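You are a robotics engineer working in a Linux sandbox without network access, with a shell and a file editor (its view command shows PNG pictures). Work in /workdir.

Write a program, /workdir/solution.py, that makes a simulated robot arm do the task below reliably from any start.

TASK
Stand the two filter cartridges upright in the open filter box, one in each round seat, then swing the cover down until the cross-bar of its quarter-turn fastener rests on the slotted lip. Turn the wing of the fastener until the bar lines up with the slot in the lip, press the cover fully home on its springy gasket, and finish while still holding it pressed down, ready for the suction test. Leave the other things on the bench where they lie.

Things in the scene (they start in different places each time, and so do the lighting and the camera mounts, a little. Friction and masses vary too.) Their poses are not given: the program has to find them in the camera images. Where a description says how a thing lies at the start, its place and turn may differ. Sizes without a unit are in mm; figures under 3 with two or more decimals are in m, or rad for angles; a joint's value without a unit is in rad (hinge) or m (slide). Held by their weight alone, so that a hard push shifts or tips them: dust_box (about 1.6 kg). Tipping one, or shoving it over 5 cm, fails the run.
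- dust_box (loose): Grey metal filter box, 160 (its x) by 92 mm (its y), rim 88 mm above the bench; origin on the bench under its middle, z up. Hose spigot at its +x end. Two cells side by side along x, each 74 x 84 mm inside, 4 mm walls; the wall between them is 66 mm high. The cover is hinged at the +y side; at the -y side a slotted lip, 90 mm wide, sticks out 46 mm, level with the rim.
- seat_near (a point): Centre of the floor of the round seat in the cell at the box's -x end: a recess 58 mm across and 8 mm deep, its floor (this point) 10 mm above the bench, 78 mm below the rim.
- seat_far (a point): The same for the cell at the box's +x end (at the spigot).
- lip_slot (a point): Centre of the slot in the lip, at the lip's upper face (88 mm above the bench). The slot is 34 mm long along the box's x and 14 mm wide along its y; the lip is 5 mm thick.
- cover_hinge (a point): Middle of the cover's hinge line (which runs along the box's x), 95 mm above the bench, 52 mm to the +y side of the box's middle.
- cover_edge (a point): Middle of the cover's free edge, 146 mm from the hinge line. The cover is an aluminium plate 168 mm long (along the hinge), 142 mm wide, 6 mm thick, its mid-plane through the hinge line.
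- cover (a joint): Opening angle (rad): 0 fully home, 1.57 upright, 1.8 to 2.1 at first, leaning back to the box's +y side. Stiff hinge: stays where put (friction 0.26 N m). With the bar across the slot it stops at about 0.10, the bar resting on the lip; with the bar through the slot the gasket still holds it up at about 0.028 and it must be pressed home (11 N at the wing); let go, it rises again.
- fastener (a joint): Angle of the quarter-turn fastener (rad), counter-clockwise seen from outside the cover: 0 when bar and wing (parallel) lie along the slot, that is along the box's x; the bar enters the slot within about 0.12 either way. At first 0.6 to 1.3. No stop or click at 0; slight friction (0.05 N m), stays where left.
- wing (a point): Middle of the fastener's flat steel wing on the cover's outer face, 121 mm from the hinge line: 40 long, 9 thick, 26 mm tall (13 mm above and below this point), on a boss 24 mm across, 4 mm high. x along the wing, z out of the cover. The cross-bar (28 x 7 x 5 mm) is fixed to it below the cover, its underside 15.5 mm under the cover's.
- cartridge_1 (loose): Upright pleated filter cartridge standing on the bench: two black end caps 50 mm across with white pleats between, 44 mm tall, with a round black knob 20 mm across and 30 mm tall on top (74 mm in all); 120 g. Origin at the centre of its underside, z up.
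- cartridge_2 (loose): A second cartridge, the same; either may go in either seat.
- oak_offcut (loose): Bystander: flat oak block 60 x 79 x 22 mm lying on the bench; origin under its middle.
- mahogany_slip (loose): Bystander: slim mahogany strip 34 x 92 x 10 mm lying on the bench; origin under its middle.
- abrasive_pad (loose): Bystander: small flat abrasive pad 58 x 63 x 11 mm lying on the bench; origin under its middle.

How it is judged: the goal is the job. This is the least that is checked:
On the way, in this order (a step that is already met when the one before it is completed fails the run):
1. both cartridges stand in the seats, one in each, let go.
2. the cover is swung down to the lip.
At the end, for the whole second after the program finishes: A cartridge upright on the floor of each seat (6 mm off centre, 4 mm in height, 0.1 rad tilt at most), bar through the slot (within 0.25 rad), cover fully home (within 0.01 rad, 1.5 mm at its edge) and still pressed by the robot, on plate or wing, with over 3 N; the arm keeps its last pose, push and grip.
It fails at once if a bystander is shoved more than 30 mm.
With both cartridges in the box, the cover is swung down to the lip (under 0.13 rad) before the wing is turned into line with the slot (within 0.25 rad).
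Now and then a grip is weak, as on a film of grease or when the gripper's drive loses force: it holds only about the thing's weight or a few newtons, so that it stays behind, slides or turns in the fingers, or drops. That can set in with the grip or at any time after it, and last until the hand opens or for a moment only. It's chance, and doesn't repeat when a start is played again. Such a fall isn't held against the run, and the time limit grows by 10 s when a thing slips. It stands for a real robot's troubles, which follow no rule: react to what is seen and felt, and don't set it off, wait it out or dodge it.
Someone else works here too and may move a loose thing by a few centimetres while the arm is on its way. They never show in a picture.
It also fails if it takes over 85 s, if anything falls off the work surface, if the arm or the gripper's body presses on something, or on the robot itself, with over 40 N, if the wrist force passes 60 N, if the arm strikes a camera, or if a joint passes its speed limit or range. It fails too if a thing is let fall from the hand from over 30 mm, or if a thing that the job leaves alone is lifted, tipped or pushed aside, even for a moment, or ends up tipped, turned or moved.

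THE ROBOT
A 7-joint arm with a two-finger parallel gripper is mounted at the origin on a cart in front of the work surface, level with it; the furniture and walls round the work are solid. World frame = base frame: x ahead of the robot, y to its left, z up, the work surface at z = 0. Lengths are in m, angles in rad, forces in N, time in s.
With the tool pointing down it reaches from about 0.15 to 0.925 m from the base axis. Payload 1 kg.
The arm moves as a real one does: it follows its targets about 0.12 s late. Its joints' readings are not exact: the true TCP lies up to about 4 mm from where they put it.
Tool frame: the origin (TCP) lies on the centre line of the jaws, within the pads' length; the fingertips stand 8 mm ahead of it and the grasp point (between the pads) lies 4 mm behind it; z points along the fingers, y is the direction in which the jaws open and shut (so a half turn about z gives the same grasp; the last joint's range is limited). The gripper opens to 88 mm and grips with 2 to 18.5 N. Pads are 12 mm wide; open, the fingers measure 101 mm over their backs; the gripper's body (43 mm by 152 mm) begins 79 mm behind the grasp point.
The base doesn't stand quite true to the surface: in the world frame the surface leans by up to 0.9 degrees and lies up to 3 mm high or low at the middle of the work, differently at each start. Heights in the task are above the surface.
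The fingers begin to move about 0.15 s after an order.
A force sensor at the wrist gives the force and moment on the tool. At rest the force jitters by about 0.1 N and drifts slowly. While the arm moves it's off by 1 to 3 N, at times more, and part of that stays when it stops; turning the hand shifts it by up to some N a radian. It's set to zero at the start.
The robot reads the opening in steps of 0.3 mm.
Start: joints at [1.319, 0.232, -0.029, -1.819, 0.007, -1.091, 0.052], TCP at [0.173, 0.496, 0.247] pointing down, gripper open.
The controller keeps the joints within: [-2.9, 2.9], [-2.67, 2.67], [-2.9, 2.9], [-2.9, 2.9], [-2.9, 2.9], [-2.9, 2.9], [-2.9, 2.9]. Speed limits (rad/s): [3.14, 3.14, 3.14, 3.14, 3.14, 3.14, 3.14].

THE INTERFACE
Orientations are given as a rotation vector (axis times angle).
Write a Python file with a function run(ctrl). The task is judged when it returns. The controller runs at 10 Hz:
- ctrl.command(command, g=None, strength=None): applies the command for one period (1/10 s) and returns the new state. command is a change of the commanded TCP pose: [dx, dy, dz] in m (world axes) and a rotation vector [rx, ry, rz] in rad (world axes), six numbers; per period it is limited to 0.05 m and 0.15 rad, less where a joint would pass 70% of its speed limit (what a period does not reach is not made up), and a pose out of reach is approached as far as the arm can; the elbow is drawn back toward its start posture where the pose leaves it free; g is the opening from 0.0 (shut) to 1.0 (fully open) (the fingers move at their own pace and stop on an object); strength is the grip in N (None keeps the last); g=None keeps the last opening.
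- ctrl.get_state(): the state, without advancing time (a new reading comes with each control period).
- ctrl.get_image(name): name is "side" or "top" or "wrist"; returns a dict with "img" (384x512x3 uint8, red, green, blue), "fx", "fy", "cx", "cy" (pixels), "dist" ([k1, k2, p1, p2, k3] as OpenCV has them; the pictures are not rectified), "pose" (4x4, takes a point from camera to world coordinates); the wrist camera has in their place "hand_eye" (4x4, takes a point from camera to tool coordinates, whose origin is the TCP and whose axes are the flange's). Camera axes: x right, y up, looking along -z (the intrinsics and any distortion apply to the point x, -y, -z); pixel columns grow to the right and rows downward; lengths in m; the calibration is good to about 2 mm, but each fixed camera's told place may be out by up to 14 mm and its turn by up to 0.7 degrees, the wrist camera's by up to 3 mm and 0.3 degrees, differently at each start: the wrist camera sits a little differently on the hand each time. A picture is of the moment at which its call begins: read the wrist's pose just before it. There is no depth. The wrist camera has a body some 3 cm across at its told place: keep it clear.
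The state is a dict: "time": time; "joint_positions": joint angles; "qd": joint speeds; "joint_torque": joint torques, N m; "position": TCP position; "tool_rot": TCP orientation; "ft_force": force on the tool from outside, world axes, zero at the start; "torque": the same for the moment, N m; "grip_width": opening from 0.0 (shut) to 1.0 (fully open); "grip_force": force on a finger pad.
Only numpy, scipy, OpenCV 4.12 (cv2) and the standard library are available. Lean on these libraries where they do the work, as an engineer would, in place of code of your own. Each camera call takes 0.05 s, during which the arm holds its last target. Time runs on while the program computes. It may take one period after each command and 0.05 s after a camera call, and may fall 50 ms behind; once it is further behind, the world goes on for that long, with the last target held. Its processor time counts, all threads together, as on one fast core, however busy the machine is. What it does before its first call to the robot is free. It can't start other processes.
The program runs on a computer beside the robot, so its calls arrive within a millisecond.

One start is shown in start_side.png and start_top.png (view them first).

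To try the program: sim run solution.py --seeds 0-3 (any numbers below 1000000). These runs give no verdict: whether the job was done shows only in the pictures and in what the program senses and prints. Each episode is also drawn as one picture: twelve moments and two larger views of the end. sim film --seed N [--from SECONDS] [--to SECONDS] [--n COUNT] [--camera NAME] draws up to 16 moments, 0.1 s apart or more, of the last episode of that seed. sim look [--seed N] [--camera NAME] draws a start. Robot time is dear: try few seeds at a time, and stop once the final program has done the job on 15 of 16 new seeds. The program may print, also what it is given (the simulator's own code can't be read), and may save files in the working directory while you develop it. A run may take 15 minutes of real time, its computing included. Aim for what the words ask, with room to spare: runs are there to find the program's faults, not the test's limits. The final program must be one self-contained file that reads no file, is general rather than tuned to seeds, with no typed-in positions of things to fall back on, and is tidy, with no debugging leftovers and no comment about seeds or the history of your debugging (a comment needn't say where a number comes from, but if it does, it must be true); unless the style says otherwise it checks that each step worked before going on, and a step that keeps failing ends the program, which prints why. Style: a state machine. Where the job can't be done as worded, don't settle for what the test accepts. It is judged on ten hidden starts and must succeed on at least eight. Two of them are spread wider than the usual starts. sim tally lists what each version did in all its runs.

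View /workdir/start_side.png

View /workdir/start_top.png

```bash
cd /workdir; ls -la; sim --help; sim run --help; sim look --help; sim film --help; nproc; python3 -c "import sys,scipy,numpy;print(sys.version,scipy.__version__,numpy.__version__)"; pip list 2>/dev/null
```

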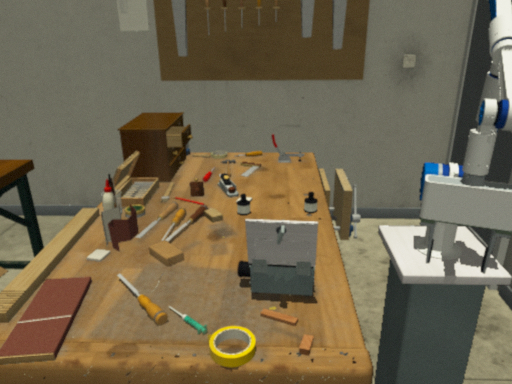

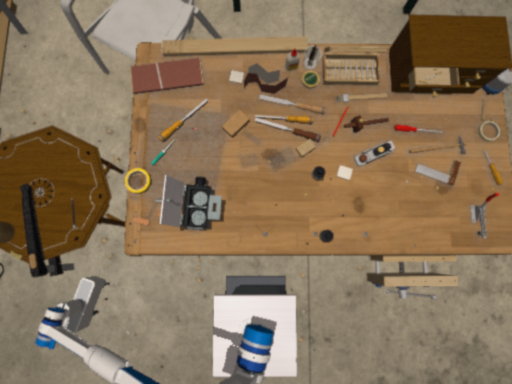

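```text
total 572
drwxr-xr-x  3 agent agent   4096 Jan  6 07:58 .
drwxr-xr-x 23 root  root    4096 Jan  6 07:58 ..
drwxr-xr-x  2 agent agent   4096 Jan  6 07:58 pics
-rw-r--r--  1 agent agent 307158 Jan  1  1970 start_side.png
-rw-r--r--  1 agent agent 263083 Jan  1  1970 start_top.png
usage: sim [-h] {run,look,film,tally} ...

positional arguments:
  {run,look,film,tally}

options:
  -h, --help            show this help message and exit
usage: sim run [-h] [--seeds SEEDS] [--film] program

positional arguments:
  program

options:
  -h, --help     show this help message and exit
  --seeds SEEDS
  --film
usage: sim look [-h] [--seed SEED] [--camera CAMERA]

options:
  -h, --help       show this help message and exit
  --seed SEED
  --camera CAMERA
usage: sim film [-h] [--seed SEED] [--from START] [--to STOP] [--n N]
                [--camera CAMERA]

options:
  -h, --help       show this help message and exit
  --seed SEED
  --from START
  --to STOP
  --n N
  --camera CAMERA
4
3.13.15 (main, Aug  5 2026, 12:25:43) [GCC 15.3.0] 1.16.1 2.3.5
```

```bash
cd /workdir; for s in 1 2 3; do sim look --seed $s; done; sim look --seed 1 --camera wrist; ls -la pics; sim tally; python3 -c "import cv2,matplotlib"; which sim; file $(which sim)
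```

```text
picture: /workdir/pics/look_1.png
picture: /workdir/pics/look_2.png
picture: /workdir/pics/look_3.png
picture: /workdir/pics/look_4.png
total 1176
drwxr-xr-x 2 agent agent   4096 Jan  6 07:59 .
drwxr-xr-x 3 agent agent   4096 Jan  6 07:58 ..
-rw-r--r-- 1 agent agent 309353 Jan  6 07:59 look_1.png
-rw-r--r-- 1 agent agent 308009 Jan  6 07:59 look_2.png
-rw-r--r-- 1 agent agent 311027 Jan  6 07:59 look_3.png
-rw-r--r-- 1 agent agent 261813 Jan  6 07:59 look_4.png
no runs yet
/bin/sim
Traceback (most recent call last):
  File "<string>", line 1, in <module>
    import cv2,matplotlib
ModuleNotFoundError: No module named 'matplotlib'
bash: file: command not found
```

```bash
cd /workdir; for s in 1 2 3 4 5 6; do sim look --seed $s --camera top; done; python3 -c "
import cv2,numpy as np
a=[cv2.imread(f'pics/look_{i}.png') for i in range(1,11)]
cv2.imwrite('m1.png',np.vstack([np.hstack(a[:2]),np.hstack(a[2:4])]))
cv2.imwrite('m2.png',np.vstack([np.hstack(a[4:7]),np.hstack(a[7:10])]))"
```

View /workdir/m1.png

View /workdir/m2.png

```text
picture: /workdir/pics/look_5.png
picture: /workdir/pics/look_6.png
picture: /workdir/pics/look_7.png
picture: /workdir/pics/look_8.png
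picture: /workdir/pics/look_9.png
picture: /workdir/pics/look_10.png
```

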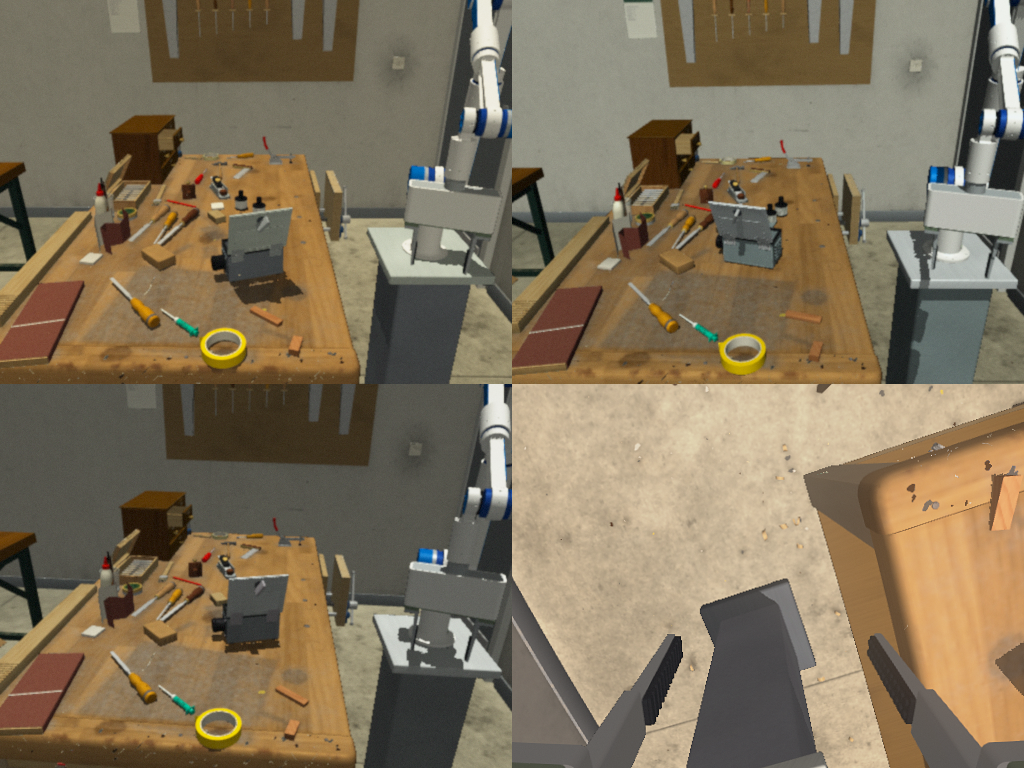

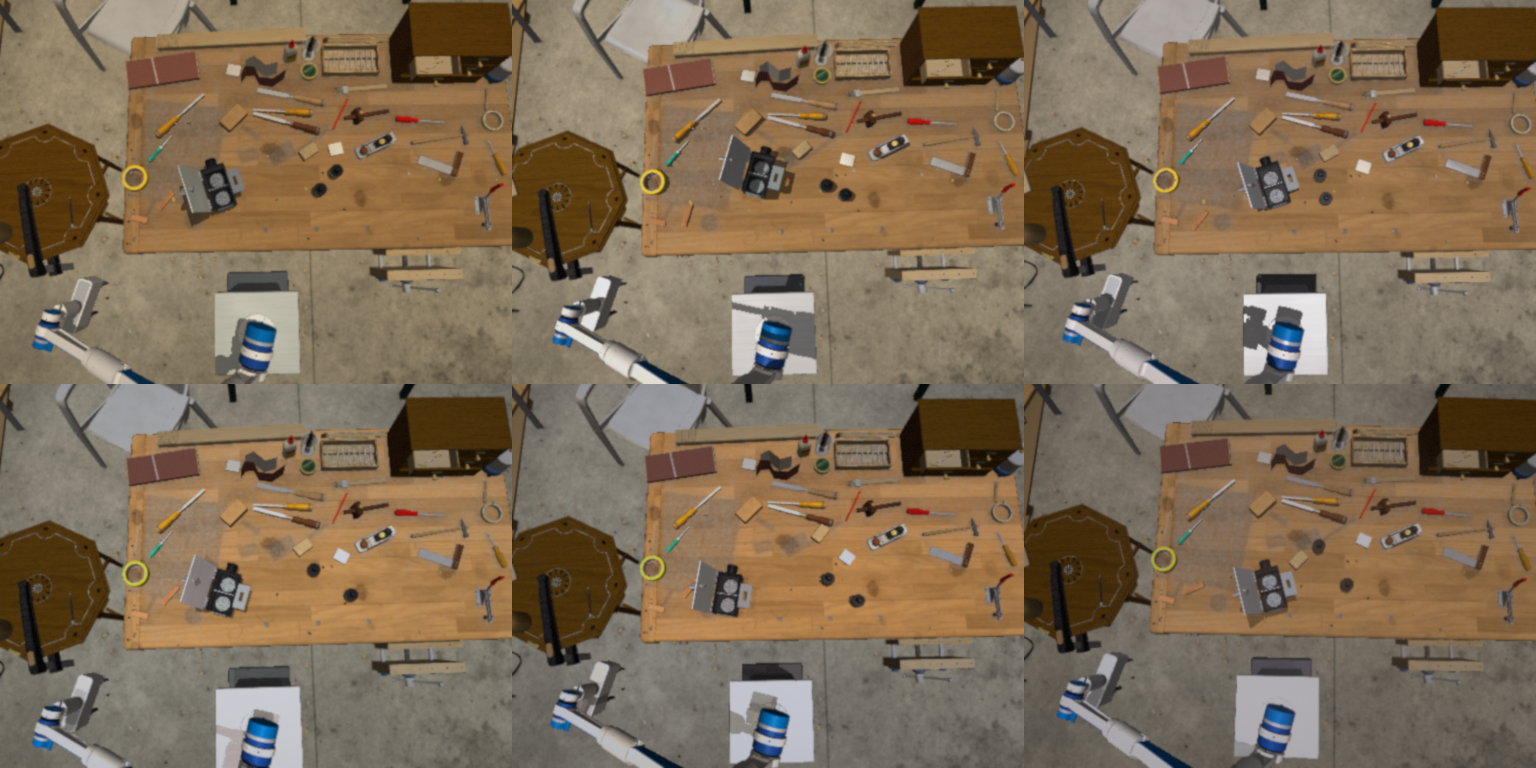

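```bash
mkdir -p /workdir/dev/d; cd /workdir; cat > dev/p0.py <<'E'
import numpy as np, cv2, pickle, time
from scipy.spatial.transform import Rotation as R
np.set_printoptions(precision=4,suppress=True,linewidth=150)
def run(ctrl):
    s=ctrl.get_state(); print(s)
    for n in ['side','top','wrist']:
        im=ctrl.get_image(n); print(n,{k:v for k,v in im.items() if k!='img'})
    print(R.from_rotvec(s['tool_rot']).as_matrix())
E
sim run dev/p0.py --seeds 1
```

```text
seed 1: ran (1.45 s)
  peaks (forces smoothed over 0.04 s; joint_speed as a share of its limit): {'wrist_N': 0.01, 'joint_speed': 0.0}
  printed:
    {'time': 0.0, 'joint_positions': array([ 1.3185,  0.2322, -0.0286, -1.8203,  0.0076, -1.091 ,  0.0521]), 'qd': array([-0.0009, -0.0002,  0.0014,  0.0012,  0.0007,  0.0003,  0.0008]), 'joint_torque': array([ -0.1635, -10.7824,  -0.414 ,   5.8713,  -0.2094,   0.0361,   0.0272]), 'position': array([0.1728, 0.4952, 0.2458]), 'tool_rot': array([ 2.5606,  1.8185, -0.0024]), 'ft_force': array([0., 0., 0.]), 'torque': array([ 0.0049, -0.0112,  0.0033]), 'grip_force': 0.0, 'grip_width': 1.0014185201997277}
    side {'fx': 423.53338415706133, 'fy': 423.53338415706133, 'cx': 257.9331814955482, 'cy': 202.05895786828629, 'dist': array([0.0021, 0.    , 0.    , 0.    , 0.    ]), 'pose': array([[-0.9997,  0.0159, -0.017 ,  0.5093],
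           [-0.0219, -0.3887,  0.9211,  1.2045],
           [ 0.008 ,  0.9212,  0.389 ,  0.6697],
           [ 0.    ,  0.    ,  0.    ,  1.    ]])}
    top {'fx': 368.2651053449717, 'fy': 368.2651053449717, 'cx': 262.3343855342597, 'cy': 188.33271309428787, 'dist': array([-0.0282,  0.    ,  0.    ,  0.    ,  0.    ]), 'pose': array([[-0.0188,  0.9909, -0.1336,  0.3434],
           [-0.9998, -0.0187,  0.0022, -0.0108],
           [-0.0003,  0.1336,  0.991 ,  1.4443],
           [ 0.    ,  0.    ,  0.    ,  1.    ]])}
    wrist {'fx': 345.8566572038888, 'fy': 345.8566572038888, 'cx': 251.08855224355028, 'cy': 189.8951822561821, 'dist': array([-0.0565,  0.    ,  0.    ,  0.    ,  0.    ]), 'hand_eye': array([[ 0.0004,  0.9553,  0.2957,  0.0791],
           [ 1.    , -0.0008,  0.0012, -0.0086],
           [ 0.0014,  0.2957, -0.9553, -0.1387],
           [ 0.    ,  0.    ,  0.    ,  1.    ]])}
    [[ 0.3295  0.9442 -0.0007]
     [ 0.9442 -0.3295 -0.0017]
     [-0.0018 -0.0001 -1.    ]]
1 run
```

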